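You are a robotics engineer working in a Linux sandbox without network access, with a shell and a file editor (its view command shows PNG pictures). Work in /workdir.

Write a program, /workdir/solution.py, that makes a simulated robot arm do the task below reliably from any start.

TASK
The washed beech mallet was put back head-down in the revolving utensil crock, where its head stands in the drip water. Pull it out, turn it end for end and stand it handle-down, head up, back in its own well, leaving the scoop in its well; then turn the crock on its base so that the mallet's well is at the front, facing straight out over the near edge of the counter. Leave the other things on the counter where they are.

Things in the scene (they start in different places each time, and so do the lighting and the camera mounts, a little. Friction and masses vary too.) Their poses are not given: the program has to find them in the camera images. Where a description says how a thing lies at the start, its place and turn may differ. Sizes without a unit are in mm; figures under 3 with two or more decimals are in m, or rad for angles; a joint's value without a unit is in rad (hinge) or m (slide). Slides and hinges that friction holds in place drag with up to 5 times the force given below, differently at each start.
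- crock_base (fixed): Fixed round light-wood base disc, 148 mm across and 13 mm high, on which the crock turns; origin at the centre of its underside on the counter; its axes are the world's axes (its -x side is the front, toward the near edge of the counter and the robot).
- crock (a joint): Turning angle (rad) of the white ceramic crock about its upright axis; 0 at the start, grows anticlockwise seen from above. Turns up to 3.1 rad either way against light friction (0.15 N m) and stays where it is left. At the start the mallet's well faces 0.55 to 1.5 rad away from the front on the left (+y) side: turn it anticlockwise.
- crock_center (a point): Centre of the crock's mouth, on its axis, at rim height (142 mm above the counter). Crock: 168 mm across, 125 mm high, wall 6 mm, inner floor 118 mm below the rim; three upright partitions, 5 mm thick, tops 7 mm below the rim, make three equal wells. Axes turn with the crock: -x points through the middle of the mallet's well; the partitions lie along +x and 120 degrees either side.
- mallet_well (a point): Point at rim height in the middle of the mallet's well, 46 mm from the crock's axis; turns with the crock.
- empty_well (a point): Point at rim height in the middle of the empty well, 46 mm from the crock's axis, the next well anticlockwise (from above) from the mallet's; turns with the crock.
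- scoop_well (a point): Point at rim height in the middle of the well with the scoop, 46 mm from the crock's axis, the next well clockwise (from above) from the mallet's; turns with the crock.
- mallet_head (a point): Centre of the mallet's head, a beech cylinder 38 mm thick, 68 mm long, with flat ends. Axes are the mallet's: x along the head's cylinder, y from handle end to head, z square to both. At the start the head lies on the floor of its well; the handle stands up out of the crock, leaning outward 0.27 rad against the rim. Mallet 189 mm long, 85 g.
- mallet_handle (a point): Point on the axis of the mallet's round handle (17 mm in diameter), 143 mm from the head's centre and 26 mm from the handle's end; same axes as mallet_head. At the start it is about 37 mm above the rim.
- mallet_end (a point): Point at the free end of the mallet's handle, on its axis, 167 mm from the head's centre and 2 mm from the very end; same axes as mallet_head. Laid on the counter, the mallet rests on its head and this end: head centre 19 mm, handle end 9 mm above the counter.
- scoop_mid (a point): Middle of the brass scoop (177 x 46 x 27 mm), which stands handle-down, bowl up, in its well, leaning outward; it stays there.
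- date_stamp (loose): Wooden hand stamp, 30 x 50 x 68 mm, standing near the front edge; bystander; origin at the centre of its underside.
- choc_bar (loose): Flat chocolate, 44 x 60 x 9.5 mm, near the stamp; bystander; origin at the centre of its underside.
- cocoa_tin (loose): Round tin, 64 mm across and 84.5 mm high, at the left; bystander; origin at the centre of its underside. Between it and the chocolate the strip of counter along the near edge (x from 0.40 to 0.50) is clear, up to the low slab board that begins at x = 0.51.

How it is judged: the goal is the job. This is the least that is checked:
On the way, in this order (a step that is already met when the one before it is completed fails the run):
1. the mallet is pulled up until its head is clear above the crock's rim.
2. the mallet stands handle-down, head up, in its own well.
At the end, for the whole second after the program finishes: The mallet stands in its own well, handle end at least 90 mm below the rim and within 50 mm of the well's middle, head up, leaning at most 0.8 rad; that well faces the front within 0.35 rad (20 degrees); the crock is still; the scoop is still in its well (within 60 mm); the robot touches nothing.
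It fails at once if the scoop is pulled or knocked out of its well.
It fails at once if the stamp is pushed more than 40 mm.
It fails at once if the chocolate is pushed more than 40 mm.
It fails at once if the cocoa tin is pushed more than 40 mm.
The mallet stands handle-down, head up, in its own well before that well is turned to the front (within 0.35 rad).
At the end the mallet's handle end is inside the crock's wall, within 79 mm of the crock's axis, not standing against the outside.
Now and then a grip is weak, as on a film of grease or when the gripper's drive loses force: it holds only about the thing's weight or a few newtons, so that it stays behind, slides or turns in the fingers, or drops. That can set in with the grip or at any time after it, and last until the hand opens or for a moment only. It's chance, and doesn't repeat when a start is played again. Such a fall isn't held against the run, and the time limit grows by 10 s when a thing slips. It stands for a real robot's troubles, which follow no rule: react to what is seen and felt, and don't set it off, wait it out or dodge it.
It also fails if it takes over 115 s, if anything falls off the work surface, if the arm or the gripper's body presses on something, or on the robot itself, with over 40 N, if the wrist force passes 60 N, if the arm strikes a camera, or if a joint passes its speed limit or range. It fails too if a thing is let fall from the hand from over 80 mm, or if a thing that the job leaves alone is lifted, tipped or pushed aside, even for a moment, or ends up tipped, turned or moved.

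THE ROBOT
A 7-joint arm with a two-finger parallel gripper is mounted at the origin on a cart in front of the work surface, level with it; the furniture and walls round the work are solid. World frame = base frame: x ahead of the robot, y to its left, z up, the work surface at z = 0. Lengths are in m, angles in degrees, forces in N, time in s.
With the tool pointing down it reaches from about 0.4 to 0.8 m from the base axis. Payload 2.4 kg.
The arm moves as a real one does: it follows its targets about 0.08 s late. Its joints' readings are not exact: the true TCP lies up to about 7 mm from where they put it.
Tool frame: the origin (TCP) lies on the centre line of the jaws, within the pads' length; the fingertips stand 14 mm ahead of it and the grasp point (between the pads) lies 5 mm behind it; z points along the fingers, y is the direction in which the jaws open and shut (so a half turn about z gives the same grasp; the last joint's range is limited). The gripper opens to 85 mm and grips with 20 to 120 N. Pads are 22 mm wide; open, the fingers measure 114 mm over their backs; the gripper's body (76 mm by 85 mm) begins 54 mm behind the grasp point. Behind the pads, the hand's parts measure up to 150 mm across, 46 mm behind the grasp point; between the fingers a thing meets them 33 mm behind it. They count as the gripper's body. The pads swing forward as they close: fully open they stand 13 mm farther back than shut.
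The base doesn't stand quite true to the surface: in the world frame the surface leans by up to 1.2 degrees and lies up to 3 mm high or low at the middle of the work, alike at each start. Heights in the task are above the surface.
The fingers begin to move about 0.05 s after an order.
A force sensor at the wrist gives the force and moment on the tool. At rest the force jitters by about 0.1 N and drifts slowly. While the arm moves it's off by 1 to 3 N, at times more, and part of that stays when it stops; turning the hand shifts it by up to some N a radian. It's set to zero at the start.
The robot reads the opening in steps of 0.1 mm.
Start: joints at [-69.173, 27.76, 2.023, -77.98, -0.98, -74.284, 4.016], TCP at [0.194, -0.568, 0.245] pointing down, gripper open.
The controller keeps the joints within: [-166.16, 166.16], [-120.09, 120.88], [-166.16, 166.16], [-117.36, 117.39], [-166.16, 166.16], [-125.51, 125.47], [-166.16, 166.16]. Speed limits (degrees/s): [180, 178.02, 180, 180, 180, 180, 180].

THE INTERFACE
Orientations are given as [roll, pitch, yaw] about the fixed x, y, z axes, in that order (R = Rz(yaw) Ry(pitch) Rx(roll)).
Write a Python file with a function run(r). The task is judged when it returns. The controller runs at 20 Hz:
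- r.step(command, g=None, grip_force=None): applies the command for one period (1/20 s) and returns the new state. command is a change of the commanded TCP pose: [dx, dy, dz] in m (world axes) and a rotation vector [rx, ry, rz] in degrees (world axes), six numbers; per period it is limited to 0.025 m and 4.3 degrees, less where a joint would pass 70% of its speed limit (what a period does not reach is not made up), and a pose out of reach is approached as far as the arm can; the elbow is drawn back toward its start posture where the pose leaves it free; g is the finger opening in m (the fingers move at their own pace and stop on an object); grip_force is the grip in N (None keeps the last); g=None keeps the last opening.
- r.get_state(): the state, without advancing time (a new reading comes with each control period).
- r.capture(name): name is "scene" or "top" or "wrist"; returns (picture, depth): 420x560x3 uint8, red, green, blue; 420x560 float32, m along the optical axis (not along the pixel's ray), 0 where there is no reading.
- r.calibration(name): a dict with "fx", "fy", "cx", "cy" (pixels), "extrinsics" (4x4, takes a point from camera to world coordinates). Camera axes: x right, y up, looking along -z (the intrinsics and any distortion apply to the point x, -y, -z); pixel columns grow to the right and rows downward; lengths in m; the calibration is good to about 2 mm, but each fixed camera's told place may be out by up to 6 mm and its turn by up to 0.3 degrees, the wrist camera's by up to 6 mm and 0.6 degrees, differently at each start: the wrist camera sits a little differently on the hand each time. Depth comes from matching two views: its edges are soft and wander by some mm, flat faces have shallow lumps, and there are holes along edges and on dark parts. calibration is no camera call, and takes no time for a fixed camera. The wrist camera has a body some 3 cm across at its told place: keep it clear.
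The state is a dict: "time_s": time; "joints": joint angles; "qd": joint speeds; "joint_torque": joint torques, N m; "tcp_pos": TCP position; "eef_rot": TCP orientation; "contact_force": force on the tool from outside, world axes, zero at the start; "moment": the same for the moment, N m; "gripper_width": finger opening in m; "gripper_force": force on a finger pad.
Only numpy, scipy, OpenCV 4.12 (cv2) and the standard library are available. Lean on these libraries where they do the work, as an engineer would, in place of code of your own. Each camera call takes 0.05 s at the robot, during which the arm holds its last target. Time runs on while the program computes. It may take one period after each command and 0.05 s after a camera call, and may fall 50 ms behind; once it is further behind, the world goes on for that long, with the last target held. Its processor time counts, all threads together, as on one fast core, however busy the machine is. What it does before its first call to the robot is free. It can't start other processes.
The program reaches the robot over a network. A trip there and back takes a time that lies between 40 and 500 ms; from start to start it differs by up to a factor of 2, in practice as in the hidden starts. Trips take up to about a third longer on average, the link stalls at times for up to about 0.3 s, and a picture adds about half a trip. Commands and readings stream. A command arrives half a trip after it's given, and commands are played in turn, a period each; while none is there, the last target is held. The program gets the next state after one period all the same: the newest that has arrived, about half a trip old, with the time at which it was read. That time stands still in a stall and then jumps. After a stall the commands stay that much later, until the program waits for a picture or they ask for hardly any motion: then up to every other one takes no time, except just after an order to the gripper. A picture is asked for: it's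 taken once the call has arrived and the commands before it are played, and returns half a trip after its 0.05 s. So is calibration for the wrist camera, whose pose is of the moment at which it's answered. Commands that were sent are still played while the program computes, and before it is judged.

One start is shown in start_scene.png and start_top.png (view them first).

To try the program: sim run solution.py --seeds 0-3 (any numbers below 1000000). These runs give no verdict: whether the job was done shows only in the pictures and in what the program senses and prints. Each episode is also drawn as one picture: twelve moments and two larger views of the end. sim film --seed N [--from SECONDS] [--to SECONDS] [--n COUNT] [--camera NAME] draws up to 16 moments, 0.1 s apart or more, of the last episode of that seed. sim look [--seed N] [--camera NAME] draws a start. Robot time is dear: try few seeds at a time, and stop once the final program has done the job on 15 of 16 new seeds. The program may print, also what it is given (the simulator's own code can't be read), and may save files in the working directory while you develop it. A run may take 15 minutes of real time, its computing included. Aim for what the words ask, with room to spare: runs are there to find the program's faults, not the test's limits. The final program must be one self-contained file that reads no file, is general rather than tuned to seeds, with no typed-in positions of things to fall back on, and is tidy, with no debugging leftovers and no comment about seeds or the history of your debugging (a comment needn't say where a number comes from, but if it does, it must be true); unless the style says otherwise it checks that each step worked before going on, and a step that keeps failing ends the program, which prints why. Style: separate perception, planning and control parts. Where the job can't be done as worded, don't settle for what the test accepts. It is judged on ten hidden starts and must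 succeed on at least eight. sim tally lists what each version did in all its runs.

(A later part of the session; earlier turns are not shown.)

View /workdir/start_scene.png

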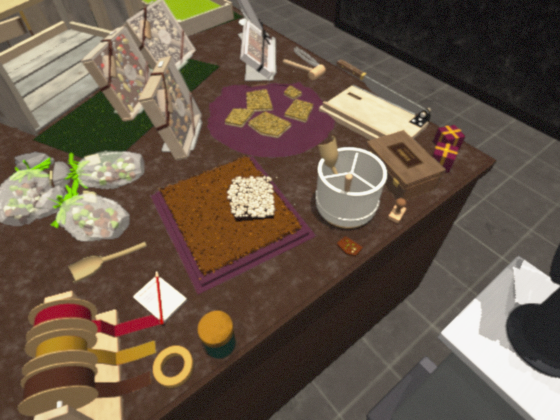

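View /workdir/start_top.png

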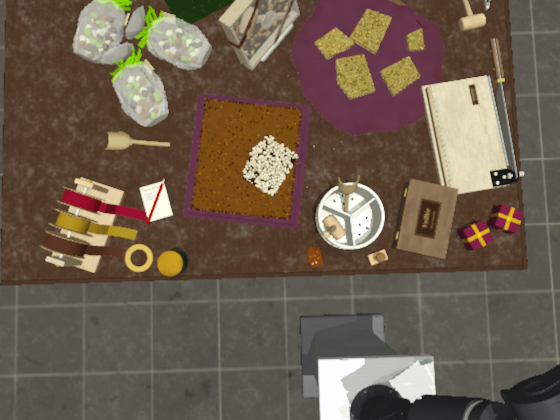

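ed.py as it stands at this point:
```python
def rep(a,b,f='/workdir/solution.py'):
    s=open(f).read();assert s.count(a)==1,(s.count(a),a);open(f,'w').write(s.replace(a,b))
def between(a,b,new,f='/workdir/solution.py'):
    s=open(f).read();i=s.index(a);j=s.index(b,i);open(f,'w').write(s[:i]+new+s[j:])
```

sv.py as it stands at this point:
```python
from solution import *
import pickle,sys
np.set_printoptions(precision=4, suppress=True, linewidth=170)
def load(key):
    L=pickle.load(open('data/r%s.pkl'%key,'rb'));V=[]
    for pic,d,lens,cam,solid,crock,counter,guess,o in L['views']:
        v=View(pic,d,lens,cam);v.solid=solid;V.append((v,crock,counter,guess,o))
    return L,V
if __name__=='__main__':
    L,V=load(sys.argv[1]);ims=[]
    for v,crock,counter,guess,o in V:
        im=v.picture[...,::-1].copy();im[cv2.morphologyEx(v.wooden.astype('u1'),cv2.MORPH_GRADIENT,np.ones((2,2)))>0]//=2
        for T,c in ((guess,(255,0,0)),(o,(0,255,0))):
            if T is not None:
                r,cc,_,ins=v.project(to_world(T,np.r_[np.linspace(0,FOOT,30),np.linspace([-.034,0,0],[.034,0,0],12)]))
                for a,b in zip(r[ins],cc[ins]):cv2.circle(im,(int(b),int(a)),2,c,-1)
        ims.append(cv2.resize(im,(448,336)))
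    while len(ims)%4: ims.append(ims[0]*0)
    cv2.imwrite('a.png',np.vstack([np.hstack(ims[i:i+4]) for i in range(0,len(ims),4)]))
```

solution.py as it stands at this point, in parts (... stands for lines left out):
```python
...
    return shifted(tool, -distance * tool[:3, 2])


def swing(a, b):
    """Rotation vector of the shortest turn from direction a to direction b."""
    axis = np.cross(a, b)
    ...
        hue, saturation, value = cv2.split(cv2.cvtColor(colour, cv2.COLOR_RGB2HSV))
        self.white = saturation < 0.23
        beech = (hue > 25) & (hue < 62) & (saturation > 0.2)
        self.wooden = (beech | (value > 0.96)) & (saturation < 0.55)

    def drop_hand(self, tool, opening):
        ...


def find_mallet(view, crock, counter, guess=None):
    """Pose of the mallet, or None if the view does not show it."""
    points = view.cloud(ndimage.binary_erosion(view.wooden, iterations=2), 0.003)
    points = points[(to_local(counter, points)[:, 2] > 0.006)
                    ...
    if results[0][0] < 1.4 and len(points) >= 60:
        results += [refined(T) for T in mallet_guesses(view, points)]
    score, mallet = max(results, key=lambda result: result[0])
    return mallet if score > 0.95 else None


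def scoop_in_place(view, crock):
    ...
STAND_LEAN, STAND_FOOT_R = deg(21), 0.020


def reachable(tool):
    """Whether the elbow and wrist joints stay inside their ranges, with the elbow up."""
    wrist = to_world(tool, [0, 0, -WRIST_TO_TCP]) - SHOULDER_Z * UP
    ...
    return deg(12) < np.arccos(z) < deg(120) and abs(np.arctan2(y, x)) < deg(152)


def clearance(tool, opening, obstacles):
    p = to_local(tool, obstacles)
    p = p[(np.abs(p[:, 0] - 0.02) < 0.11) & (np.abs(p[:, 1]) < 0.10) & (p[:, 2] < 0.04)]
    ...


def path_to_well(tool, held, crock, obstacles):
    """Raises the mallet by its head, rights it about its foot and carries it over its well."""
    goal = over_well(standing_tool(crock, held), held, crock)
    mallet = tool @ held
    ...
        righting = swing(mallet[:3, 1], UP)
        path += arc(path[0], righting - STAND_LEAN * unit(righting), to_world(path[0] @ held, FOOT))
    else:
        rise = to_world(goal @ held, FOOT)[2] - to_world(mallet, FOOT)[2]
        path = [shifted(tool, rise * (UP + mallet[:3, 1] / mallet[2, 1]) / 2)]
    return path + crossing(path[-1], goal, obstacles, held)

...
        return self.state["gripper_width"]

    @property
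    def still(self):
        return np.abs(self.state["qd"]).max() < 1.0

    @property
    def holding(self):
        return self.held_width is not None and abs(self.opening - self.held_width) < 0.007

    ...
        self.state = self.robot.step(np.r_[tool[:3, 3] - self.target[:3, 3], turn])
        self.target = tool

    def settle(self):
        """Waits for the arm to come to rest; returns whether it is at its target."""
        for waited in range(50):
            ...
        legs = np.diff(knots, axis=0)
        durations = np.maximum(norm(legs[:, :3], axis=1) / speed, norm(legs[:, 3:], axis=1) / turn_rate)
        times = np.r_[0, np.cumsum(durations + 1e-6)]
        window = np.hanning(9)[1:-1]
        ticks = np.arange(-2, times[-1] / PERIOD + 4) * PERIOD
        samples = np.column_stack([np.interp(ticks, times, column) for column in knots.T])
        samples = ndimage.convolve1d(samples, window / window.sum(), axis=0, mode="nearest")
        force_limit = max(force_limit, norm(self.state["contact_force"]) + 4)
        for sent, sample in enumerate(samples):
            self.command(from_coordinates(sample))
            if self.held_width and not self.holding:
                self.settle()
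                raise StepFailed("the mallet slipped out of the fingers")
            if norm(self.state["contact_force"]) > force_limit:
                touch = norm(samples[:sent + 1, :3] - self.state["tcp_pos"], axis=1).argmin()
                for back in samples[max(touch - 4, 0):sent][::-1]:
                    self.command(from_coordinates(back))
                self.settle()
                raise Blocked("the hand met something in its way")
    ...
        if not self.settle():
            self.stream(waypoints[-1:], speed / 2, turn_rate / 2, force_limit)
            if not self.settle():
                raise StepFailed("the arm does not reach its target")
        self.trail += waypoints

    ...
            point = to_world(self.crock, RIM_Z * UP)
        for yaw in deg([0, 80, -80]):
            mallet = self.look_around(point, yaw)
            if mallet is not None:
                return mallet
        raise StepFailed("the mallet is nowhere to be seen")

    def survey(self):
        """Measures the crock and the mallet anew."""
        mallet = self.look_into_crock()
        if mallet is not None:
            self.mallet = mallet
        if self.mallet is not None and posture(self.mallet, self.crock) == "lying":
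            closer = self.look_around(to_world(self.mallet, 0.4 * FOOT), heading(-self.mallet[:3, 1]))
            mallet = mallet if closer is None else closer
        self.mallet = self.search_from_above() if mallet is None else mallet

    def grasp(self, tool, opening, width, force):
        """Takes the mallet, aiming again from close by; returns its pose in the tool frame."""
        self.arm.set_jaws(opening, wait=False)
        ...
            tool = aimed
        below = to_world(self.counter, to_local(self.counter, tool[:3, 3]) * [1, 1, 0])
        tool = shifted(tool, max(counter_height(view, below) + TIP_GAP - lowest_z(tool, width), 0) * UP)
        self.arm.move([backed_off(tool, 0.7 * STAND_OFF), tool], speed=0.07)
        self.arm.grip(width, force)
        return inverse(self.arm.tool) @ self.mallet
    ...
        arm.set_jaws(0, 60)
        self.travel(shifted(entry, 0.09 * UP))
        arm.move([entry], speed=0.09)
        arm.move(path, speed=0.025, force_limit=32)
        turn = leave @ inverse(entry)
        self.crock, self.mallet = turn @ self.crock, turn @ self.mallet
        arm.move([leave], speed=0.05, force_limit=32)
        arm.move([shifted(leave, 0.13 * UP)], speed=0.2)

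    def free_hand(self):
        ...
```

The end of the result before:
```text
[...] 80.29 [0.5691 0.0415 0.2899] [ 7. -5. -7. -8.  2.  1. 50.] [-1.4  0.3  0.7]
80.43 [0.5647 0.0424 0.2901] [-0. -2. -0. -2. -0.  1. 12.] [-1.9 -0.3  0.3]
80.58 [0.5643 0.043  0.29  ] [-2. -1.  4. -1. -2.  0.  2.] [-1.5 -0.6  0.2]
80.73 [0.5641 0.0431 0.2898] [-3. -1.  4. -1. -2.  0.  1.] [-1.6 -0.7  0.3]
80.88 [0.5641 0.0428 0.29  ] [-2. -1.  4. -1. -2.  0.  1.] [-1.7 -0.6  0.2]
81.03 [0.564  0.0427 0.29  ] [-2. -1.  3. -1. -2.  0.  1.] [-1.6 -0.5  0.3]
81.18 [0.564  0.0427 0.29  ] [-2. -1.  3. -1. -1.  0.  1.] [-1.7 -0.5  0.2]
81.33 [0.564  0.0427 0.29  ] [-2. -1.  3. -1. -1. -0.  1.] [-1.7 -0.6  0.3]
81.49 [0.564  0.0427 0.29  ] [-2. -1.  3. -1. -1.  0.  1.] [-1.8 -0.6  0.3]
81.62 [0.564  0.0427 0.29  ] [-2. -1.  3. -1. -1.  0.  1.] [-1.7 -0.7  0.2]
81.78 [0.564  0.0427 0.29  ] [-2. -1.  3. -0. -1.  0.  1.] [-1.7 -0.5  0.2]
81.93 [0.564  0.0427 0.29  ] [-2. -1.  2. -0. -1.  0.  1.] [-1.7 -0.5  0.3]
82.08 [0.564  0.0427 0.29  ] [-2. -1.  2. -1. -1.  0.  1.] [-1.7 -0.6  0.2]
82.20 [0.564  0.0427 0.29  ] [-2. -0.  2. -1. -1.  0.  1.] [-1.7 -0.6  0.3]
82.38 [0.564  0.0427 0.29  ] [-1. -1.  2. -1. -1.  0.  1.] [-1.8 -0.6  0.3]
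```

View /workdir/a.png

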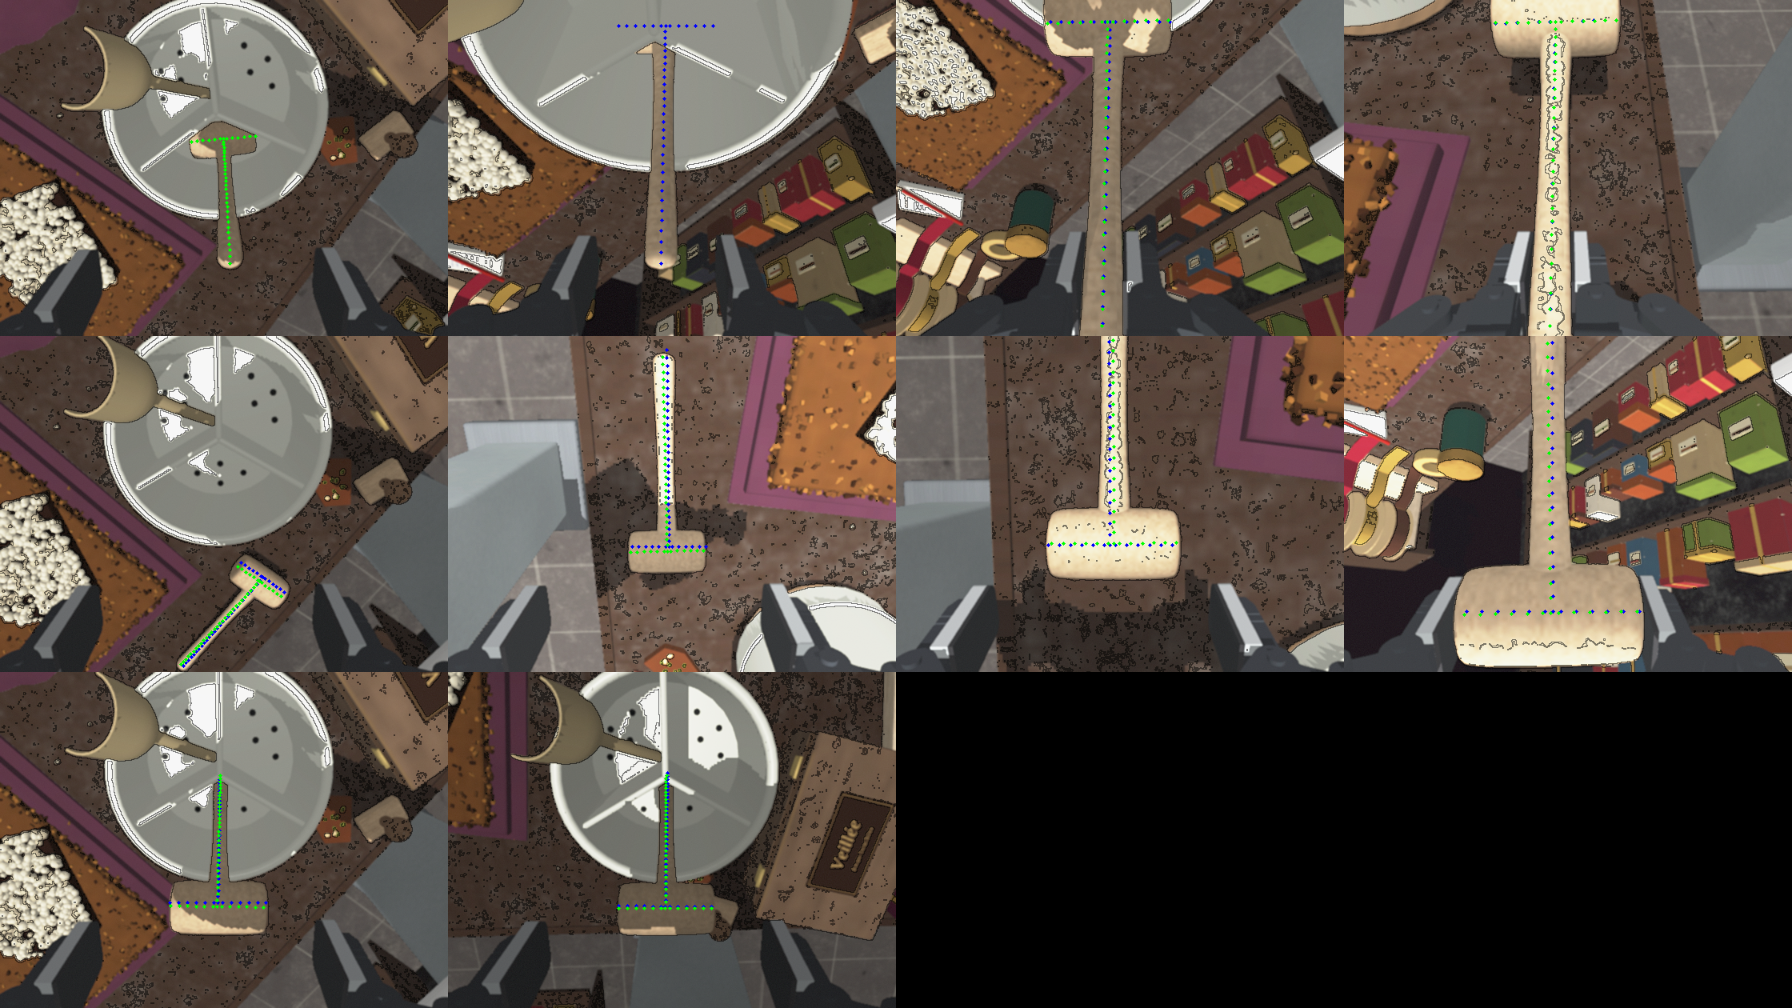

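```bash
cd /workdir; python3 - <<'E'
from ed import *
between('def reachable','def clearance','''def arm_angles(tool):
    """Approximate elbow angle and three wrist angles for a tool pose, with the elbow up."""
    wrist = to_world(tool, [0, 0, -WRIST_TO_TCP]) - SHOULDER_Z * UP
    span = np.clip(norm(wrist), 0.1, UPPER_ARM + FOREARM - 1e-6)
    elbow = np.arccos((span ** 2 - FOREARM ** 2 - UPPER_ARM ** 2) / (2 * FOREARM * UPPER_ARM))
    droop = np.arccos((FOREARM ** 2 + span ** 2 - UPPER_ARM ** 2) / (2 * FOREARM * span))
    forearm = Rotation.from_euler("yz", [np.arccos(unit(wrist)[2]) + droop, heading(wrist)])
    R = forearm.as_matrix().T @ tool[:3, :3]
    return np.array([elbow, heading(R[:, 2]), np.arccos(R[2, 2]), heading(R[2])])


def reachable(tool):
    angles = np.degrees(np.abs(arm_angles(tool)))
    return np.all((angles >= [22, 0, 12, 0]) & (angles <= [116, 150, 120, 155]))


''')
between('    """Raises the mallet by its head','''    else:
        rise = to_world(goal''','''    """Raises the mallet by its head and carries it over its well, righting it on the way."""
    goal = over_well(standing_tool(crock, held), held, crock)
    mallet = tool @ held
    if posture(mallet, crock) == "lying":
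        path = [shifted(tool, HOVER * UP)]
        path += arc(path[0], swing(tool[:3, 2], -UP), to_world(path[0] @ held, FOOT))
''')
rep('(value > 0.96)','(value > 0.88)')
rep('''    @property
    def still(self):
        return np.abs(self.state["qd"]).max() < 1.0

''','')
between('    def settle','        window = np.hanning','''    def settle(self, tolerance=0.004):
        """Waits for the hand to come to rest; returns whether it is at its target."""
        for waited in range(50):
            before, read_at = self.tool, self.state["time_s"]
            self.hold()
            there = pose_gap(self.tool, self.target) < tolerance
            still = pose_gap(self.tool, before) < 0.012 * (self.state["time_s"] - read_at)
            if still and (there or waited > 20):
                break
        if not there:
            self.target = self.tool
        return there

    def timed(self, waypoints, speed, turn_rate):
        """Path coordinates for each period, within the given speeds and those of the joints."""
        corners = [to_coordinates(T) for T in [self.target, *waypoints]]
        knots = np.vstack([np.linspace(a, b, int(norm(b - a) / 0.2) + 1, endpoint=False)
                           for a, b in zip(corners, corners[1:])] + corners[-1:])
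        legs = np.diff(knots, axis=0)
        joints = np.diff([arm_angles(from_coordinates(knot)) for knot in knots], axis=0)
        durations = np.max([norm(legs[:, :3], axis=1) / speed, norm(legs[:, 3:], axis=1) / turn_rate,
                            np.abs(wrap(joints)).max(axis=1) / deg(95)], axis=0)
        times = np.r_[0, np.cumsum(durations + 1e-6)]
''')
rep('''        samples = ndimage.convolve1d(samples, window / window.sum(), axis=0, mode="nearest")
''','''        return ndimage.convolve1d(samples, window / window.sum(), axis=0, mode="nearest")

    def stream(self, samples, force_limit):
''')
between('            if norm(self.state["contact_force"]) > force_limit','                    self.command(from_coordinates(back))','''            strays = norm(samples[:sent + 1, :3] - self.state["tcp_pos"], axis=1)
            if strays.min() > 0.02:
                self.settle()
                raise StepFailed("the arm cannot follow its path")
            if norm(self.state["contact_force"]) > force_limit:
                for back in samples[max(strays.argmin() - 4, 0):sent][::-1]:
''')
between('    def move(','                raise StepFailed("the arm does not','''    def move(self, waypoints, speed=0.3, force_limit=15, tolerance=0.004):
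        """Follows the waypoints with rounded corners and stops at the last; backs off on contact."""
        self.stream(self.timed(waypoints, speed, deg(78)), force_limit)
        if not self.settle(tolerance):
            self.stream(self.timed(waypoints[-1:], speed / 2, deg(40)), force_limit)
            if not self.settle(tolerance):
''')
rep('def swing(a, b):','''def pose_gap(a, b):
    """How far two poses are apart, a turn counting by what it moves at the handle's length."""
    return norm((a - b)[:3] * [0.12, 0.12, 0.12, 1])


def swing(a, b):''')
rep('''        arm.move(path, speed=0.025, force_limit=32)
''','''        arm.move(path, speed=0.03, force_limit=32, tolerance=0.012)
        centre = self.crock[:3, 3]
        lag = wrap(heading(arm.target[:3, 3] - centre) - heading(arm.tool[:3, 3] - centre))
        arm.move([turned(arm.target, lag * UP, centre)], speed=0.02, force_limit=32, tolerance=0.012)
''')
rep('''        arm.move([leave], speed=0.05, force_limit=32)
''','''        arm.move([leave], speed=0.05, force_limit=32)
''')
between('''        if mallet is not None:
            self.mallet = mallet
        if self.mallet is not None''','''        self.mallet = self.search''','''        if mallet is None and self.mallet is not None and posture(self.mallet, self.crock) == "lying":
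            mallet = self.look_around(to_world(self.mallet, 0.4 * FOOT), heading(-self.mallet[:3, 1]))
''')
between('    def grasp(self','        self.arm.move([backed_off(tool, 0.7','''    def aimed_again(self, tool):
        """Corrects a grasp by a look from close by, and keeps the fingertips off the counter."""
        view = self.arm.wrist_view()
        mallet = find_mallet(view, self.crock, self.counter, self.mallet)
        if mallet is not None:
            aimed = mallet @ inverse(self.mallet) @ tool
            self.mallet = mallet
            if pose_gap(aimed, tool) > 0.04:
                raise StepFailed("the mallet is not where it was seen")
            tool = aimed
        below = to_world(self.counter, to_local(self.counter, tool[:3, 3]) * [1, 1, 0])
        return shifted(tool, max(counter_height(view, below) + TIP_GAP - lowest_z(tool, width), 0) * UP)

    def grasp(self, tool, opening, width, force):
        """Takes the mallet and returns its pose in the tool frame."""
        self.arm.set_jaws(opening, wait=False)
        self.travel(backed_off(tool, STAND_OFF))
        if posture(self.mallet, self.crock) != "head down":
            tool = self.aimed_again(tool, width)
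''')
rep('def aimed_again(self, tool)','def aimed_again(self, tool, width)')
rep('''    return mallet if score > 0.95 else None
''','''    if score < 0.95:
        return None
    mirrored = guess is not None and mallet[:3, 0] @ guess[:3, 0] < 0
    return mallet @ np.diag([-1, 1, -1, 1]) if mirrored else mallet
''')
rep('''    """Pose of the mallet, or None if the view does not show it."""''','''    """Pose of the mallet (of the two alike, the one nearer the guess), or None if it is not seen."""''')
E
python3 - <<'E'
from sv import *
for k in (470347,470134):
    L,V=load(k);E=[]
    for s in L['st'][::5]:
        T=pose(s['tcp_pos'],Rotation.from_euler('xyz',s['eef_rot'],degrees=True).as_matrix());E.append(np.r_[np.degrees(np.abs(arm_angles(T))),np.abs(s['joints'][3:])])
    E=np.array(E)
    for c in (0,2,3): print(E[E[:,c].argmax()].round())
E
cat solution.py tail.py > dbg.py; sim run dbg.py --seeds 2-5 > o.txt; grep -v '^        ' o.txt | cut -c1-260; grep '^        ' o.txt | head -26
```

```text
[114.  26.  35. 100. 112.  22.  35.  93.]
[ 50.  22. 129.  29.  46.   2. 125.  41.]
[ 73.  28.  86. 150.  75.  24.  84. 151.]
[110.  46.  47. 134. 107.  39.  47. 125.]
[ 28.  24. 127.  48.  36.   4. 125.  61.]
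[ 79.  32.  81. 148.  81.  26.  77. 147.]
seed 2: ran (70.94 s, 0.68 s of it while the program computed)
  peaks (forces smoothed over 0.04 s; joint_speed as a share of its limit): {'wrist_N': 7.75, 'joint_speed': 0.71}
  printed:
    key 456337
    0.5 camera_offset (0.01s) [-0.0038  0.0008  0.001 ]
    4.5 fit_counter (0.02s) (array([-0.    , -0.    , -0.0014]), array([ 0.0018, -0.0147,  0.9999]))
    4.5 free_places (0.03s) 513
    6.6 find_crock (0.07s) (array([ 0.6524,  0.0518, -0.0005]), array([ 0.0045, -0.0168,  0.9998]), '-41.5')
    6.7 find_mallet (0.16s) ('head', array([0.6193, 0.0791, 0.0418]), 'y', array([ 0.1993, -0.1666, -0.9657]), 'xz -0.01', 'head down', 'footC', array([-0.0898, -0.0009,  0.2042]), array([1., 1.]), None)
    6.7 plan_laying (0.04s) (None, array([-0.3665,  0.3391, -0.8664]), array([ 0.4743,  0.1259, -0.0009]), array([ 0.1392, -0.9903,  0.    ]))
    13.2 find_mallet (0.03s) ('head', array([0.6203, 0.0785, 0.1867]), 'y', array([ 0.1992, -0.1711, -0.9649]), 'xz -0.00', 'lying', 'footC', array([-0.0912,  0.0013,  0.349 ]), array([0.8333, 1.    ]), array([ 0.0014, -0.0008,  0.0003]))
    The step 'lay down' failed: the arm cannot follow its path.
    23.4 find_crock (0.06s) (array([ 0.6528,  0.0515, -0.0014]), array([ 0.0004, -0.0153,  0.9999]), '-41.6')
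    23.4 find_mallet (0.04s) ('head', array([0.6188, 0.0794, 0.0412]), 'y', array([ 0.2011, -0.1558, -0.9671]), 'xz -0.01', 'head down', 'footC', array([-0.089 , -0.0023,  0.2051]), array([1., 1.]), array([-0.0004,  0.0003, -0.0006]))
    23.4 plan_laying (0.06s) (None, array([-0.3778,  0.3341, -0.8635]), array([0.4737, 0.1259, 0.0006]), array([ 0.1392, -0.9903,  0.    ]))
    29.5 find_mallet (0.06s) ('head', array([0.6159, 0.0812, 0.1813]), 'y', array([ 0.1692, -0.1332, -0.9765]), 'xz -0.01', 'lying', 'footC', array([-0.0873, -0.0006,  0.3469]), array([1., 1.]), array([-0.0027,  0.0018, -0.0044]))
    33.3 find_mallet (0.03s) ('head', array([0.4736, 0.1259, 0.0565]), 'y', array([ 0.1357, -0.9898, -0.0424]), 'xz -0.01', 'lying', 'footC', array([-0.3123,  0.0472,  0.0612]), array([1., 1.]), array([ 0.    ,  0.0001, -0.0005]))
    33.3 counter_height (0.02s) -0.0019
    39.6 find_crock (0.10s) (array([ 0.6528,  0.0512, -0.0011]), array([ 0.0013, -0.0135,  0.9999]), '-41.3')
    39.7 find_mallet (0.05s) ('head', array([0.4731, 0.1299, 0.0177]), 'y', array([ 0.1384, -0.9891,  0.0496]), 'xz 0.00', 'lying', 'footC', array([-0.3149,  0.0506,  0.0068]), array([1. , 0.9]), array([-0.0006,  0.004 ,  0.0001]))
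    43.6 find_mallet (0.04s) ('head', array([0.4761, 0.1285, 0.018 ]), 'y', array([ 0.1378, -0.9893,  0.0472]), 'xz -0.00', 'lying', 'footC', array([-0.3118,  0.0516,  0.0075]), array([1. , 0.8]), array([ 0.003 , -0.0013,  0.0003]))
    43.6 counter_height (0.03s) 0.0001
    50.8 find_mallet (0.06s) ('head', array([0.5776, 0.1138, 0.3253]), 'y', array([-0.2644,  0.2221,  0.9385]), 'xz 0.01', 'lying', 'footC', array([-0.0411,  0.0002,  0.1673]), array([1. , 0.9]), array([0.0002, 0.0004, 0.0002]))
    57.3 find_crock (0.13s) (array([ 0.653 ,  0.0523, -0.0009]), array([-0.0017, -0.0164,  0.9999]), '-41.3')
    57.3 find_mallet (0.08s) ('head', array([0.5847, 0.1061, 0.1784]), 'y', array([-0.3329,  0.2579,  0.907 ]), 'xz 0.02', 'standing', 'footC', array([-0.016 ,  0.0001,  0.0259]), array([1. , 0.9]), array([-0.0073,  0.0043, -0.0071]))
    69.5 find_crock (0.11s) (array([ 0.6542,  0.0524, -0.001 ]), array([-0.0057, -0.0174,  0.9998]), '0.5')
    69.5 find_mallet (0.07s) ('head', array([0.5647, 0.0472, 0.1772]), 'y', array([-0.4311, -0.0296,  0.9018]), 'xz 0.02', 'standing', 'footC', array([-0.0164,  0.0004,  0.0259]), array([1. , 0.9]), array([ 0.0005,  0.    , -0.0002]))
    Done: the mallet stands head up in its well, and the well faces the front.
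    69.5
seed 3: stopped at 125.01 s: out of time (125.01 s, 2.59 s of it while the program computed)
  peaks (forces smoothed over 0.04 s; joint_speed as a share of its limit): {'wrist_N': 23.37, 'joint_speed': 0.74}
  printed:
    key 471599
    0.4 camera_offset (0.01s) [ 0.0007  0.0002 -0.0022]
    4.5 fit_counter (0.01s) (array([-0.    , -0.    , -0.0045]), array([ 0.0057, -0.0232,  0.9997]))
    4.5 free_places (0.01s) 524
    6.5 find_crock (0.09s) (array([ 0.5856,  0.0427, -0.003 ]), array([-0.0027, -0.0152,  0.9999]), '-59.7')
    6.6 find_mallet (0.16s) ('head', array([0.5638, 0.0793, 0.0399]), 'y', array([ 0.1447, -0.2143, -0.966 ]), 'xz 0.02', 'head down', 'footC', array([-0.0886, -0.0011,  0.2051]), array([1., 1.]), None)
    7.0 plan_laying (0.73s) (None, array([-0.2373,  0.4412, -0.8655]), array([ 0.4379,  0.1738, -0.0038]), array([-0., -1.,  0.]))
    13.1 find_mallet (0.05s) ('head', array([0.5634, 0.0797, 0.1847]), 'y', array([ 0.1501, -0.2077, -0.9666]), 'xz 0.02', 'lying', 'footC', array([-0.0904, -0.0011,  0.35  ]), array([1., 1.]), array([0.0015, 0.0002, 0.0008]))
    16.7 find_mallet (0.03s) ('head', array([0.4387, 0.1736, 0.0539]), 'y', array([ 0.0025, -1.    , -0.0031]), 'xz -0.01', 'lying', 'footC', array([-0.3339,  0.0248,  0.0532]), array([1., 1.]), array([-0.0005, -0.0001, -0.0001]))
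    16.7 counter_height (0.02s) 0.0015
    22.5 find_crock (0.10s) (array([ 0.5856,  0.0418, -0.0034]), array([-0.0028, -0.0125,  0.9999]), '-59.6')
    22.5 find_mallet (0.06s) ('head', array([0.4389, 0.1862, 0.0172]), 'y', array([ 0.0146, -0.999 ,  0.0415]), 'xz -0.01', 'lying', 'footC', array([-0.3457,  0.0302,  0.0101]), array([1., 1.]), array([0.001 , 0.0124, 0.0004]))
    26.3 find_mallet (0.07s) ('head', array([0.4396, 0.1822, 0.0172]), 'y', array([ 0.0093, -0.9978,  0.0654]), 'xz 0.01', 'lying', 'footC', array([-0.3412,  0.0294,  0.0061]), array([1. , 0.6]), array([ 0.0007, -0.0041, -0.    ]))
    26.3 counter_height (0.03s) 0.0017
    The step 'stand up' failed: the arm cannot follow its path.
    43.3 find_crock (0.08s) (array([ 0.5854,  0.0427, -0.0036]), array([-0.0009, -0.0136,  0.9999]), '-60.0')
    43.3 find_mallet (0.06s) ('head', array([0.4378, 0.1863, 0.0169]), 'y', array([ 0.0153, -0.999 ,  0.0431]), 'xz -0.02', 'lying', 'footC', array([-0.3458,  0.0265,  0.0091]), array([1., 1.]), array([-0.0018,  0.0042, -0.0002]))
    43.6 plan_laying (1.09s) (None, array([ 0.0219, -0.7366, -0.6759]), array([ 0.4379,  0.1738, -0.0038]), array([-0., -1.,  0.]))
    46.2 find_mallet (0.05s) ('head', array([0.4386, 0.1798, 0.0152]), 'y', array([ 0.0044, -0.9987,  0.0504]), 'xz 0.00', 'lying', 'footC', array([-0.3387,  0.0255,  0.0062]), array([1., 1.]), array([ 0.0008, -0.0065, -0.0018]))
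    46.2 counter_height (0.02s) -0.0011
    49.8 find_mallet (0.05s) ('head', array([0.4378, 0.1799, 0.0468]), 'y', array([-0.0058, -0.9995,  0.0308]), 'xz 0.00', 'lying', 'footC', array([-0.3388,  0.0267,  0.0412]), array([1., 1.]), array([-0.0004, -0.0002, -0.0032]))
    50.9 find_mallet (0.04s) ('head', array([0.4378, 0.1736, 0.0477]), 'y', array([-0.0078, -0.9997, -0.0235]), 'xz 0.00', 'lying', 'footC', array([-0.3334,  0.0239,  0.0513]), array([1., 1.]), array([ 0.0003,  0.0003, -0.0003]))
    51.0 counter_height (0.03s) 0.0017
    56.5 find_crock (0.13s) (array([ 0.5855,  0.0421, -0.0035]), array([-0.0004, -0.0152,  0.9999]), '-59.1')
    56.6 find_mallet (0.07s) ('head', array([0.4383, 0.18  , 0.0168]), 'y', array([ 0.0007, -0.9989,  0.0462]), 'xz -0.01', 'lying', 'footC', array([-0.339 ,  0.0311,  0.0079]), array([1., 1.]), array([ 0.0004,  0.0061, -0.0001]))
    56.9 plan_laying (1.06s) (None, array([ 0.0089, -0.739 , -0.6737]), array([ 0.4379,  0.1738, -0.0038]), array([-0., -1.,  0.]))
    59.6 find_mallet (0.06s) ('head', array([0.4387, 0.1748, 0.0152]), 'y', array([-0.0044, -0.9988,  0.0496]), 'xz 0.00', 'lying', 'footC', array([-0.3338,  0.0294,  0.0058]), array([0.8333, 1.    ]), array([ 0.0004, -0.0052, -0.0016]))
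    59.6 counter_height (0.03s) -0.0008
    63.2 find_mallet (0.07s) ('head', array([0.4388, 0.1752, 0.0471]), 'y', array([-0.0065, -0.9996,  0.0288]), 'xz 0.00', 'lying', 'footC', array([-0.3345,  0.0304,  0.0412]), array([1., 1.]), array([-0.0001, -0.0002, -0.0031]))
    64.2 find_mallet (0.05s) ('head', array([0.4376, 0.1734, 0.0479]), 'y', array([-0.0081, -0.9998, -0.0197]), 'xz -0.00', 'lying', 'footC', array([-0.3335,  0.0288,  0.0502]), array([1., 1.]), array([-0.0002,  0.0001, -0.    ]))
    64.2 counter_height (0.03s) 0.0019
    70.2 find_crock (0.10s) (array([ 0.5858,  0.0421, -0.0036]), array([-0.0053, -0.0101,  0.9999]), '-59.4')
    70.3 find_mallet (0.08s) ('head', array([0.4375, 0.1804, 0.0168]), 'y', array([ 0.0075, -0.9991,  0.042 ]), 'xz -0.01', 'lying', 'footC', array([-0.3406,  0.0279,  0.011 ]), array([0.8333, 0.9   ]), array([-0.0004,  0.0066, -0.0003]))
    70.6 plan_laying (1.22s) (None, array([ 0.0153, -0.7361, -0.6767]), array([ 0.4384,  0.2106, -0.0026]), array([-0.1392, -0.9903,  0.    ]))
    73.5 find_mallet (0.07s) ('head', array([0.4374, 0.1744, 0.0146]), 'y', array([-0.0049, -0.9986,  0.0521]), 'xz 0.00', 'lying', 'footC', array([-0.3343,  0.0264,  0.0071]), array([0.8333, 0.9   ]), array([-0.0001, -0.0061, -0.0022]))
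    73.5 counter_height (0.03s) -0.0017
    77.0 find_mallet (0.05s) ('head', array([0.4381, 0.1754, 0.0478]), 'y', array([-0.0051, -0.9994,  0.034 ]), 'xz 0.00', 'lying', 'footC', array([-0.3351,  0.028 ,  0.0434]), array([1., 1.]), array([ 0.0006,  0.0005, -0.0018]))
    78.3 find_mallet (0.05s) ('head', array([0.4385, 0.21  , 0.0503]), 'y', array([-0.139 , -0.9901, -0.0178]), 'xz 0.00', 'lying', 'footC', array([-0.3519,  0.0648,  0.0542]), array([0.8333, 1.    ]), array([-0.    , -0.0002,  0.0001]))
    78.3 counter_height (0.03s) 0.0014
    84.2 find_crock (0.11s) (array([ 0.5857,  0.0405, -0.0034]), array([-0.0014, -0.0103,  0.9999]), '-59.9')
    84.3 find_mallet (0.08s) ('head', array([0.4393, 0.216 , 0.0179]), 'y', array([-0.1352, -0.9895,  0.0512]), 'xz -0.00', 'lying', 'footC', array([-0.3586,  0.065 ,  0.0093]), array([1. , 0.8]), array([0.0008, 0.0055, 0.    ]))
    88.3 find_mallet (0.07s) ('head', array([0.439 , 0.2132, 0.0175]), 'y', array([-0.139 , -0.9881,  0.0664]), 'xz 0.01', 'lying', 'footC', array([-0.3557,  0.0637,  0.0063]), array([0.8333, 0.6   ]), array([-0.0003, -0.0029, -0.0004]))
    88.3 counter_height (0.03s) 0.0012
    The step 'stand up' failed: the arm cannot follow its path.
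    105.3 find_crock (0.08s) (array([ 0.5858,  0.0427, -0.0036]), array([-0.0057, -0.0139,  0.9999]), '-58.8')
    105.3 find_mallet (0.05s) ('head', array([0.437 , 0.2169, 0.0181]), 'y', array([-0.1179, -0.9918,  0.0497]), 'xz 0.00', 'lying', 'footC', array([-0.3592,  0.0673,  0.0092]), array([1. , 0.8]), array([-0.0019,  0.0037,  0.0006]))
    109.4 find_mallet (0.07s) ('head', array([0.4377, 0.2128, 0.0172]), 'y', array([-0.1357, -0.9884,  0.0679]), 'xz 0.01', 'lying', 'footC', array([-0.3532,  0.068 ,  0.0053]), array([1. , 0.6]), array([ 0.0007, -0.0041, -0.0008]))
    109.4 counter_height (0.03s) 0.0009
    116.4 find_mallet (0.07s) ('head', array([0.532, 0.123, 0.322]), 'y', array([-0.1873,  0.2936,  0.9374]), 'xz 0.01', 'lying', 'footC', array([-0.0392, -0.001 ,  0.1668]), array([1. , 0.5]), array([-0.0001, -0.0005,  0.    ]))
    123.8 find_crock (0.11s) (array([ 0.5857,  0.0424, -0.0034]), array([-0.0032, -0.0128,  0.9999]), '-58.8')
    123.9 find_mallet (0.08s) ('head', array([0.5411, 0.1164, 0.1774]), 'y', array([-0.2082,  0.3596,  0.9096]), 'xz -0.02', 'standing', 'footC', array([-0.0164, -0.001 ,  0.0269]), array([1. , 0.9]), array([-0.0021,  0.0081, -0.0061]))
    Exception ignored in: <_io.TextIOWrapper mode='rw' encoding='UTF-8'>
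    Traceback (most recent call last):
    BrokenPipeError: [Errno 32] Broken pipe
seed 4: stopped at 115.01 s: out of time (115.01 s, 1.27 s of it while the program computed)
  peaks (forces smoothed over 0.04 s; joint_speed as a share of its limit): {'wrist_N': 33.59, 'joint_speed': 0.74}
  printed:
    key 472333
    0.4 camera_offset (0.01s) [ 0.0011 -0.0001  0.0043]
    4.5 fit_counter (0.01s) (array([-0.    , -0.    , -0.0021]), array([ 0.0062, -0.021 ,  0.9998]))
    4.5 free_places (0.01s) 273
    6.3 find_crock (0.11s) (array([ 0.6244,  0.0777, -0.0018]), array([-0.0011, -0.0225,  0.9997]), '-42.3')
    6.5 find_mallet (0.27s) ('head', array([0.5927, 0.1055, 0.041 ]), 'y', array([ 0.2087, -0.1609, -0.9646]), 'xz 0.02', 'head down', 'footC', array([-0.0895, -0.0009,  0.2046]), array([1., 1.]), None)
    6.8 plan_laying (1.35s) (None, array([-0.5254,  0.4686, -0.7102]), array([0.45  , 0.3778, 0.0036]), array([0., 1., 0.]))
    13.0 find_mallet (0.44s) None
    The step 'lay down' failed: the arm cannot follow its path.
    22.1 find_crock (0.07s) (array([ 0.6243,  0.0785, -0.0021]), array([ 0.0002, -0.0266,  0.9996]), '-41.9')
    22.1 find_mallet (0.05s) ('head', array([0.5929, 0.1061, 0.0407]), 'y', array([ 0.2122, -0.161 , -0.9639]), 'xz 0.01', 'head down', 'footC', array([-0.0904, -0.0002,  0.2041]), array([1., 1.]), array([ 0.0002,  0.0007, -0.0003]))
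    22.2 plan_laying (0.06s) (None, array([-0.4702,  0.1713, -0.8658]), array([0.4469, 0.1431, 0.0001]), array([ 0.1392, -0.9903,  0.    ]))
    28.1 find_mallet (0.05s) ('head', array([0.5892, 0.1044, 0.1852]), 'y', array([ 0.1974, -0.1668, -0.966 ]), 'xz 0.01', 'lying', 'footC', array([-0.0934,  0.0013,  0.349 ]), array([1., 1.]), array([-0.0006, -0.0008,  0.0005]))
    The step 'lay down' failed: the arm cannot follow its path.
    37.6 find_crock (0.09s) (array([ 0.6246,  0.0785, -0.0022]), array([-0.0004, -0.0235,  0.9997]), '-41.8')
    37.6 find_mallet (0.05s) ('head', array([0.5934, 0.1077, 0.0407]), 'y', array([ 0.2086, -0.1569, -0.9653]), 'xz 0.02', 'head down', 'footC', array([-0.0898,  0.0008,  0.2046]), array([1., 1.]), array([ 0.0005,  0.0015, -0.    ]))
    37.7 plan_laying (0.20s) (None, array([-0.3697,  0.3347, -0.8668]), array([0.4494, 0.1619, 0.0004]), array([ 0.1392, -0.9903,  0.    ]))
    43.5 find_mallet (0.05s) ('head', array([0.591 , 0.1048, 0.1856]), 'y', array([ 0.2048, -0.1554, -0.9664]), 'xz 0.02', 'lying', 'footC', array([-0.0913, -0.0001,  0.3498]), array([1., 1.]), array([ 0.0006, -0.0002,  0.0006]))
    48.2 find_mallet (0.06s) ('head', array([0.4499, 0.162 , 0.0577]), 'y', array([ 0.14  , -0.9901, -0.005 ]), 'xz 0.03', 'lying', 'footC', array([-0.316 ,  0.0557,  0.0549]), array([1., 1.]), array([ 0.0001,  0.0002, -0.0004]))
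    48.2 counter_height (0.02s) -0.0027
    53.9 find_crock (0.11s) (array([ 0.6238,  0.0773, -0.0025]), array([ 0.0017, -0.0208,  0.9998]), '-41.7')
    53.9 find_mallet (0.08s) ('head', array([0.4476, 0.1664, 0.0174]), 'y', array([ 0.1495, -0.9879,  0.0424]), 'xz 0.00', 'lying', 'footC', array([-0.3208,  0.0575,  0.007 ]), array([1., 1.]), array([-0.0019,  0.0045,  0.0006]))
    57.9 find_mallet (0.08s) ('head', array([0.4494, 0.1653, 0.0165]), 'y', array([ 0.1427, -0.9875,  0.0664]), 'xz 0.01', 'lying', 'footC', array([-0.3177,  0.0586,  0.0021]), array([1. , 0.6]), array([ 0.0019, -0.0011, -0.0009]))
    57.9 counter_height (0.03s) -0.0005
    The step 'stand up' failed: the arm cannot follow its path.
    74.1 find_crock (0.10s) (array([ 0.6238,  0.078 , -0.0025]), array([ 0.0029, -0.0222,  0.9998]), '-42.3')
    74.2 find_mallet (0.07s) ('head', array([0.4463, 0.1656, 0.0175]), 'y', array([ 0.1408, -0.9891,  0.0427]), 'xz -0.00', 'lying', 'footC', array([-0.3206,  0.0528,  0.0065]), array([1., 1.]), array([-0.0032,  0.0004,  0.001 ]))
    78.1 find_mallet (0.05s) ('head', array([0.4489, 0.1643, 0.0172]), 'y', array([ 0.1334, -0.9892,  0.0614]), 'xz 0.00', 'lying', 'footC', array([-0.3169,  0.0544,  0.0031]), array([1. , 0.6]), array([ 0.0026, -0.0013, -0.0003]))
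    78.2 counter_height (0.03s) 0.0003
    The step 'stand up' failed: the arm cannot follow its path.
    94.9 find_crock (0.15s) (array([ 0.624 ,  0.078 , -0.0027]), array([-0.0011, -0.0235,  0.9997]), '-41.3')
    94.9 find_mallet (0.08s) ('head', array([0.446 , 0.1658, 0.0175]), 'y', array([ 0.1363, -0.9896,  0.0455]), 'xz 0.00', 'lying', 'footC', array([-0.3195,  0.0593,  0.0067]), array([0.8333, 0.9   ]), array([-0.0029,  0.0015,  0.0003]))
    98.6 find_mallet (0.07s) ('head', array([0.4495, 0.1647, 0.0175]), 'y', array([ 0.1367, -0.9889,  0.058 ]), 'xz -0.00', 'lying', 'footC', array([-0.316 ,  0.0606,  0.0047]), array([1. , 0.8]), array([ 0.0035, -0.0011,  0.    ]))
    98.6 counter_height (0.03s) 0.0006
    The step 'stand up' failed: the arm cannot follow its path.
    Exception ignored in: <_io.TextIOWrapper mode='rw' encoding='UTF-8'>
    Traceback (most recent call last):
    BrokenPipeError: [Errno 32] Broken pipe
seed 5: ran (78.16 s, 0.7 s of it while the program computed)
  peaks (forces smoothed over 0.04 s; joint_speed as a share of its limit): {'wrist_N': 13.7, 'joint_speed': 0.73}
  printed:
    key 446679
    0.4 camera_offset (0.01s) [0.0042 0.0012 0.0035]
    4.3 fit_counter (0.01s) (array([-0.    , -0.    , -0.0049]), array([ 0.0036, -0.0185,  0.9998]))
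    4.3 free_places (0.02s) 620
    6.3 find_crock (0.07s) (array([ 0.6526,  0.0682, -0.0031]), array([-0.001 , -0.0144,  0.9999]), '-63.9')
    6.4 find_mallet (0.18s) ('head', array([0.6336, 0.1066, 0.04  ]), 'y', array([ 0.1213, -0.2261, -0.9665]), 'xz -0.01', 'head down', 'footC', array([-0.0888, -0.0002,  0.2054]), array([1., 1.]), None)
    6.4 plan_laying (0.08s) (None, array([-0.0431,  0.5133, -0.8571]), array([ 0.486 ,  0.162 , -0.0039]), array([ 0.1392, -0.9903,  0.    ]))
    12.5 find_mallet (0.03s) ('head', array([0.6331, 0.1058, 0.1851]), 'y', array([ 0.1285, -0.2288, -0.9649]), 'xz -0.00', 'lying', 'footC', array([-0.091 , -0.0008,  0.3502]), array([0.6667, 1.    ]), array([ 0.0009, -0.0009,  0.0014]))
    17.5 find_mallet (0.05s) ('head', array([0.4865, 0.1619, 0.0567]), 'y', array([ 0.1435, -0.9896,  0.001 ]), 'xz 0.16', 'lying', 'footC', array([-0.3188, -0.0556,  0.0561]), array([0.6667, 1.    ]), array([-0.    , -0.0001, -0.0005]))
    17.5 counter_height (0.02s) 0.0018
    23.0 find_crock (0.08s) (array([ 0.6522,  0.0669, -0.0037]), array([ 0.0004, -0.008 ,  1.    ]), '-64.5')
    23.1 find_mallet (0.05s) ('head', array([0.4838, 0.1679, 0.0162]), 'y', array([ 0.1386, -0.9891,  0.0499]), 'xz 0.00', 'lying', 'footC', array([-0.3246, -0.0579,  0.0092]), array([0.8333, 1.    ]), array([-0.0021,  0.0059, -0.0006]))
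    27.3 find_mallet (0.03s) ('head', array([0.4862, 0.1664, 0.0176]), 'y', array([ 0.14  , -0.9886,  0.056 ]), 'xz -0.00', 'lying', 'footC', array([-0.3223, -0.0566,  0.0096]), array([0.8333, 0.7   ]), array([ 0.0024, -0.0015,  0.0014]))
    27.3 counter_height (0.02s) 0.0027
    The step 'stand up' failed: the arm cannot follow its path.
    45.9 find_crock (0.09s) (array([ 0.6519,  0.0678, -0.0034]), array([ 0.0015, -0.0081,  1.    ]), '-63.9')
    46.0 find_mallet (0.06s) ('head', array([0.4832, 0.1675, 0.016 ]), 'y', array([ 0.131 , -0.9902,  0.0481]), 'xz 0.01', 'lying', 'footC', array([-0.3238, -0.0539,  0.0088]), array([0.8333, 1.    ]), array([-0.0029,  0.0011, -0.0017]))
    49.9 find_mallet (0.05s) ('head', array([0.4868, 0.1655, 0.018 ]), 'y', array([ 0.1343, -0.9894,  0.0554]), 'xz -0.00', 'lying', 'footC', array([-0.3206, -0.0522,  0.0097]), array([1. , 0.7]), array([ 0.0035, -0.002 ,  0.0021]))
    49.9 counter_height (0.03s) 0.0030
    57.2 find_mallet (0.07s) ('head', array([0.6082, 0.1551, 0.3222]), 'y', array([-0.154 ,  0.3105,  0.938 ]), 'xz 0.00', 'lying', 'footC', array([-0.0404, -0.0001,  0.1668]), array([1. , 0.7]), array([-0.0001,  0.0001, -0.0001]))
    63.7 find_crock (0.11s) (array([ 0.6522,  0.0684, -0.0033]), array([ 0.0017, -0.0114,  0.9999]), '-63.7')
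    63.7 find_mallet (0.08s) ('head', array([0.6146, 0.1462, 0.178 ]), 'y', array([-0.1812,  0.3761,  0.9087]), 'xz -0.01', 'standing', 'footC', array([-0.0162,  0.0001,  0.0276]), array([1. , 0.9]), array([-0.0023,  0.0083, -0.0057]))
    76.7 find_crock (0.16s) (array([ 0.6528,  0.0689, -0.0031]), array([-0.0002, -0.0133,  0.9999]), '2.5')
    76.8 find_mallet (0.07s) ('head', array([0.564 , 0.0644, 0.1764]), 'y', array([-0.4309, -0.0224,  0.9021]), 'xz 0.00', 'standing', 'footC', array([-0.0159,  0.0003,  0.027 ]), array([1. , 0.9]), array([-0.    , -0.0033, -0.0008]))
    Done: the mallet stands head up in its well, and the well faces the front.
    76.8
seed 2 drawn, picture: /workdir/pics/film_14_2.png
seed 3 drawn, picture: /workdir/pics/film_14_3.png
seed 4 drawn, picture: /workdir/pics/film_14_4.png
seed 5 drawn, picture: /workdir/pics/film_14_5.png
4 run
        0.8 - 4.1 travel [0.483  0.2184 0.3413] err [ 0.1 -1.6  1.3] q [  4.  12.  30. -86.  -6. -83.  34.] F 2.7 w 0.0854
        4.6 - 6.2 travel [0.6411 0.0799 0.289 ] err [-0.2 -0.2 -1. ] q [  4.  32.  10. -65.  -5. -84.  72.] F 2.7 w 0.0850
        6.8 - 8.4 travel [0.6158 0.0809 0.2279] err [0.4 0.6 1.2] q [  -8.   45.   19.  -55.   10. -101.   50.] F 2.2 w 0.0500
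        8.4 - 9.8 grasp [0.5932 0.1006 0.1747] err [-0.3  0.1 -0. ] q [ -7.  44.  17. -65.  11. -92.  48.] F 1.0 w 0.0500
        10.7 - 12.7 lay_down [0.5933 0.1009 0.3195] err [0.1 0.  0.2] q [  -7.   39.   19.  -52.   12. -109.   54.] F 2.4 w 0.0153
        13.2 - 15.7 lay_down [0.5266 0.1327 0.4495] err [  71.3 -129.3  392.4] q [ -23.   21.   40.  -64.   17. -106.   82.] F 3.9 w 0.0153
        15.7 - 19.4 free_hand [0.5927 0.1005 0.175 ] err [-0.8 -0.   0.2] q [-10.  43.  22. -66.   8. -92.  50.] F 8.6 w 0.0153
        20.0 - 21.1 let_go [0.6156 0.0804 0.2271] err [0.2 0.2 0.4] q [  -9.   45.   20.  -56.    9. -101.   50.] F 1.3 w 0.0500
        21.1 - 22.9 travel [0.6228 0.0757 0.2906] err [-0.4 -0.2  0.6] q [  4.  29.  10. -70.  -5. -82.  55.] F 2.9 w 0.0850
        23.5 - 24.7 travel [0.6151 0.0793 0.2257] err [-0.3 -0.1 -0.4] q [  -7.   46.   18.  -54.   10. -102.   48.] F 2.0 w 0.0500
        24.7 - 26.2 grasp [0.5924 0.0995 0.1745] err [-0.4  0.   0.2] q [ -6.  44.  16. -64.  11. -93.  46.] F 0.7 w 0.0500
        26.9 - 29.0 lay_down [0.5923 0.0992 0.3192] err [-0.  -0.   0.6] q [  -6.   40.   19.  -51.   12. -110.   53.] F 1.6 w 0.0153
        29.5 - 32.7 lay_down [0.4552 0.2647 0.0648] err [ 0.7 -0.8  2. ] q [ 53.  51.  -4. -85. -29. -79. 147.] F 3.2 w 0.0153
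        33.4 - 34.7 lay_down [0.4536 0.2652 0.0224] err [-0.3 -0.3  0.7] q [ 55.  55.  -6. -84. -28. -75. 147.] F 0.7 w 0.0153
        35.3 - 36.4 let_go [0.4479 0.3079 0.0644] err [-0.1  0.5  0.3] q [ 57.  54.  -7. -78. -26. -82. 146.] F 1.2 w 0.0500
        36.4 - 39.0 travel [0.6227 0.0777 0.2907] err [-0.5  2.   0.7] q [  9.  30.   1. -68.  -1. -82.  52.] F 5.7 w 0.0850
        39.7 - 43.1 travel [0.4785 0.0938 0.0627] err [ 0.3 -0.5  0.8] q [ -14.   36.    8. -103.   39.  -60. -130.] F 2.7 w 0.0850
        43.6 - 45.2 grasp [0.4754 0.1306 0.0174] err [-0.4  0.2  0.1] q [ -12.   40.   11. -105.   41.  -53. -132.] F 0.7 w 0.0850
        46.0 - 50.2 stand_up [0.5776 0.1135 0.3235] err [-0.5  0.3  0.8] q [   6.   39.   -4.  -52.   23. -108.   47.] F 2.6 w 0.0675
        50.8 - 52.6 stand_up [0.5909 0.1028 0.205 ] err [-0.3 -0.2 -0.3] q [  0.  42.   6. -62.  16. -94.  45.] F 1.1 w 0.0675
        52.6 - 54.0 stand_up [0.5923 0.1014 0.1833] err [-0.5 -0.1 -1. ] q [ -2.  43.  10. -65.  14. -92.  46.] F 0.7 w 0.0675
        54.4 - 55.4 let_go [0.6133 0.0824 0.2388] err [ 0.3 -0.4  1.2] q [  -5.   43.   14.  -56.   11. -100.   48.] F 1.5 w 0.0850
        55.5 - 56.9 travel [0.6236 0.0745 0.2907] err [ 0.5 -1.   0.7] q [  6.  29.   6. -69.  -3. -82.  53.] F 2.8 w 0.0850
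        58.2 - 60.3 travel [0.6745 0.002  0.2213] err [-0.2 -0.3 -0. ] q [ -7.  36.  16. -68.  -9. -77. -40.] F 2.5 w 0.0000
        60.3 - 62.0 turn_crock [0.6741 0.0022 0.131 ] err [-0.5 -0.1 -0.3] q [ -3.  41.  10. -73.  -6. -67. -42.] F 1.0 w 0.0000
        62.0 - 64.2 turn_crock [0.7009 0.0357 0.1322] err [ 0.1 -0.9  0.3] q [ -3.  44.  15. -67. -10. -70. -79.] F 5.1 w 0.0000
```

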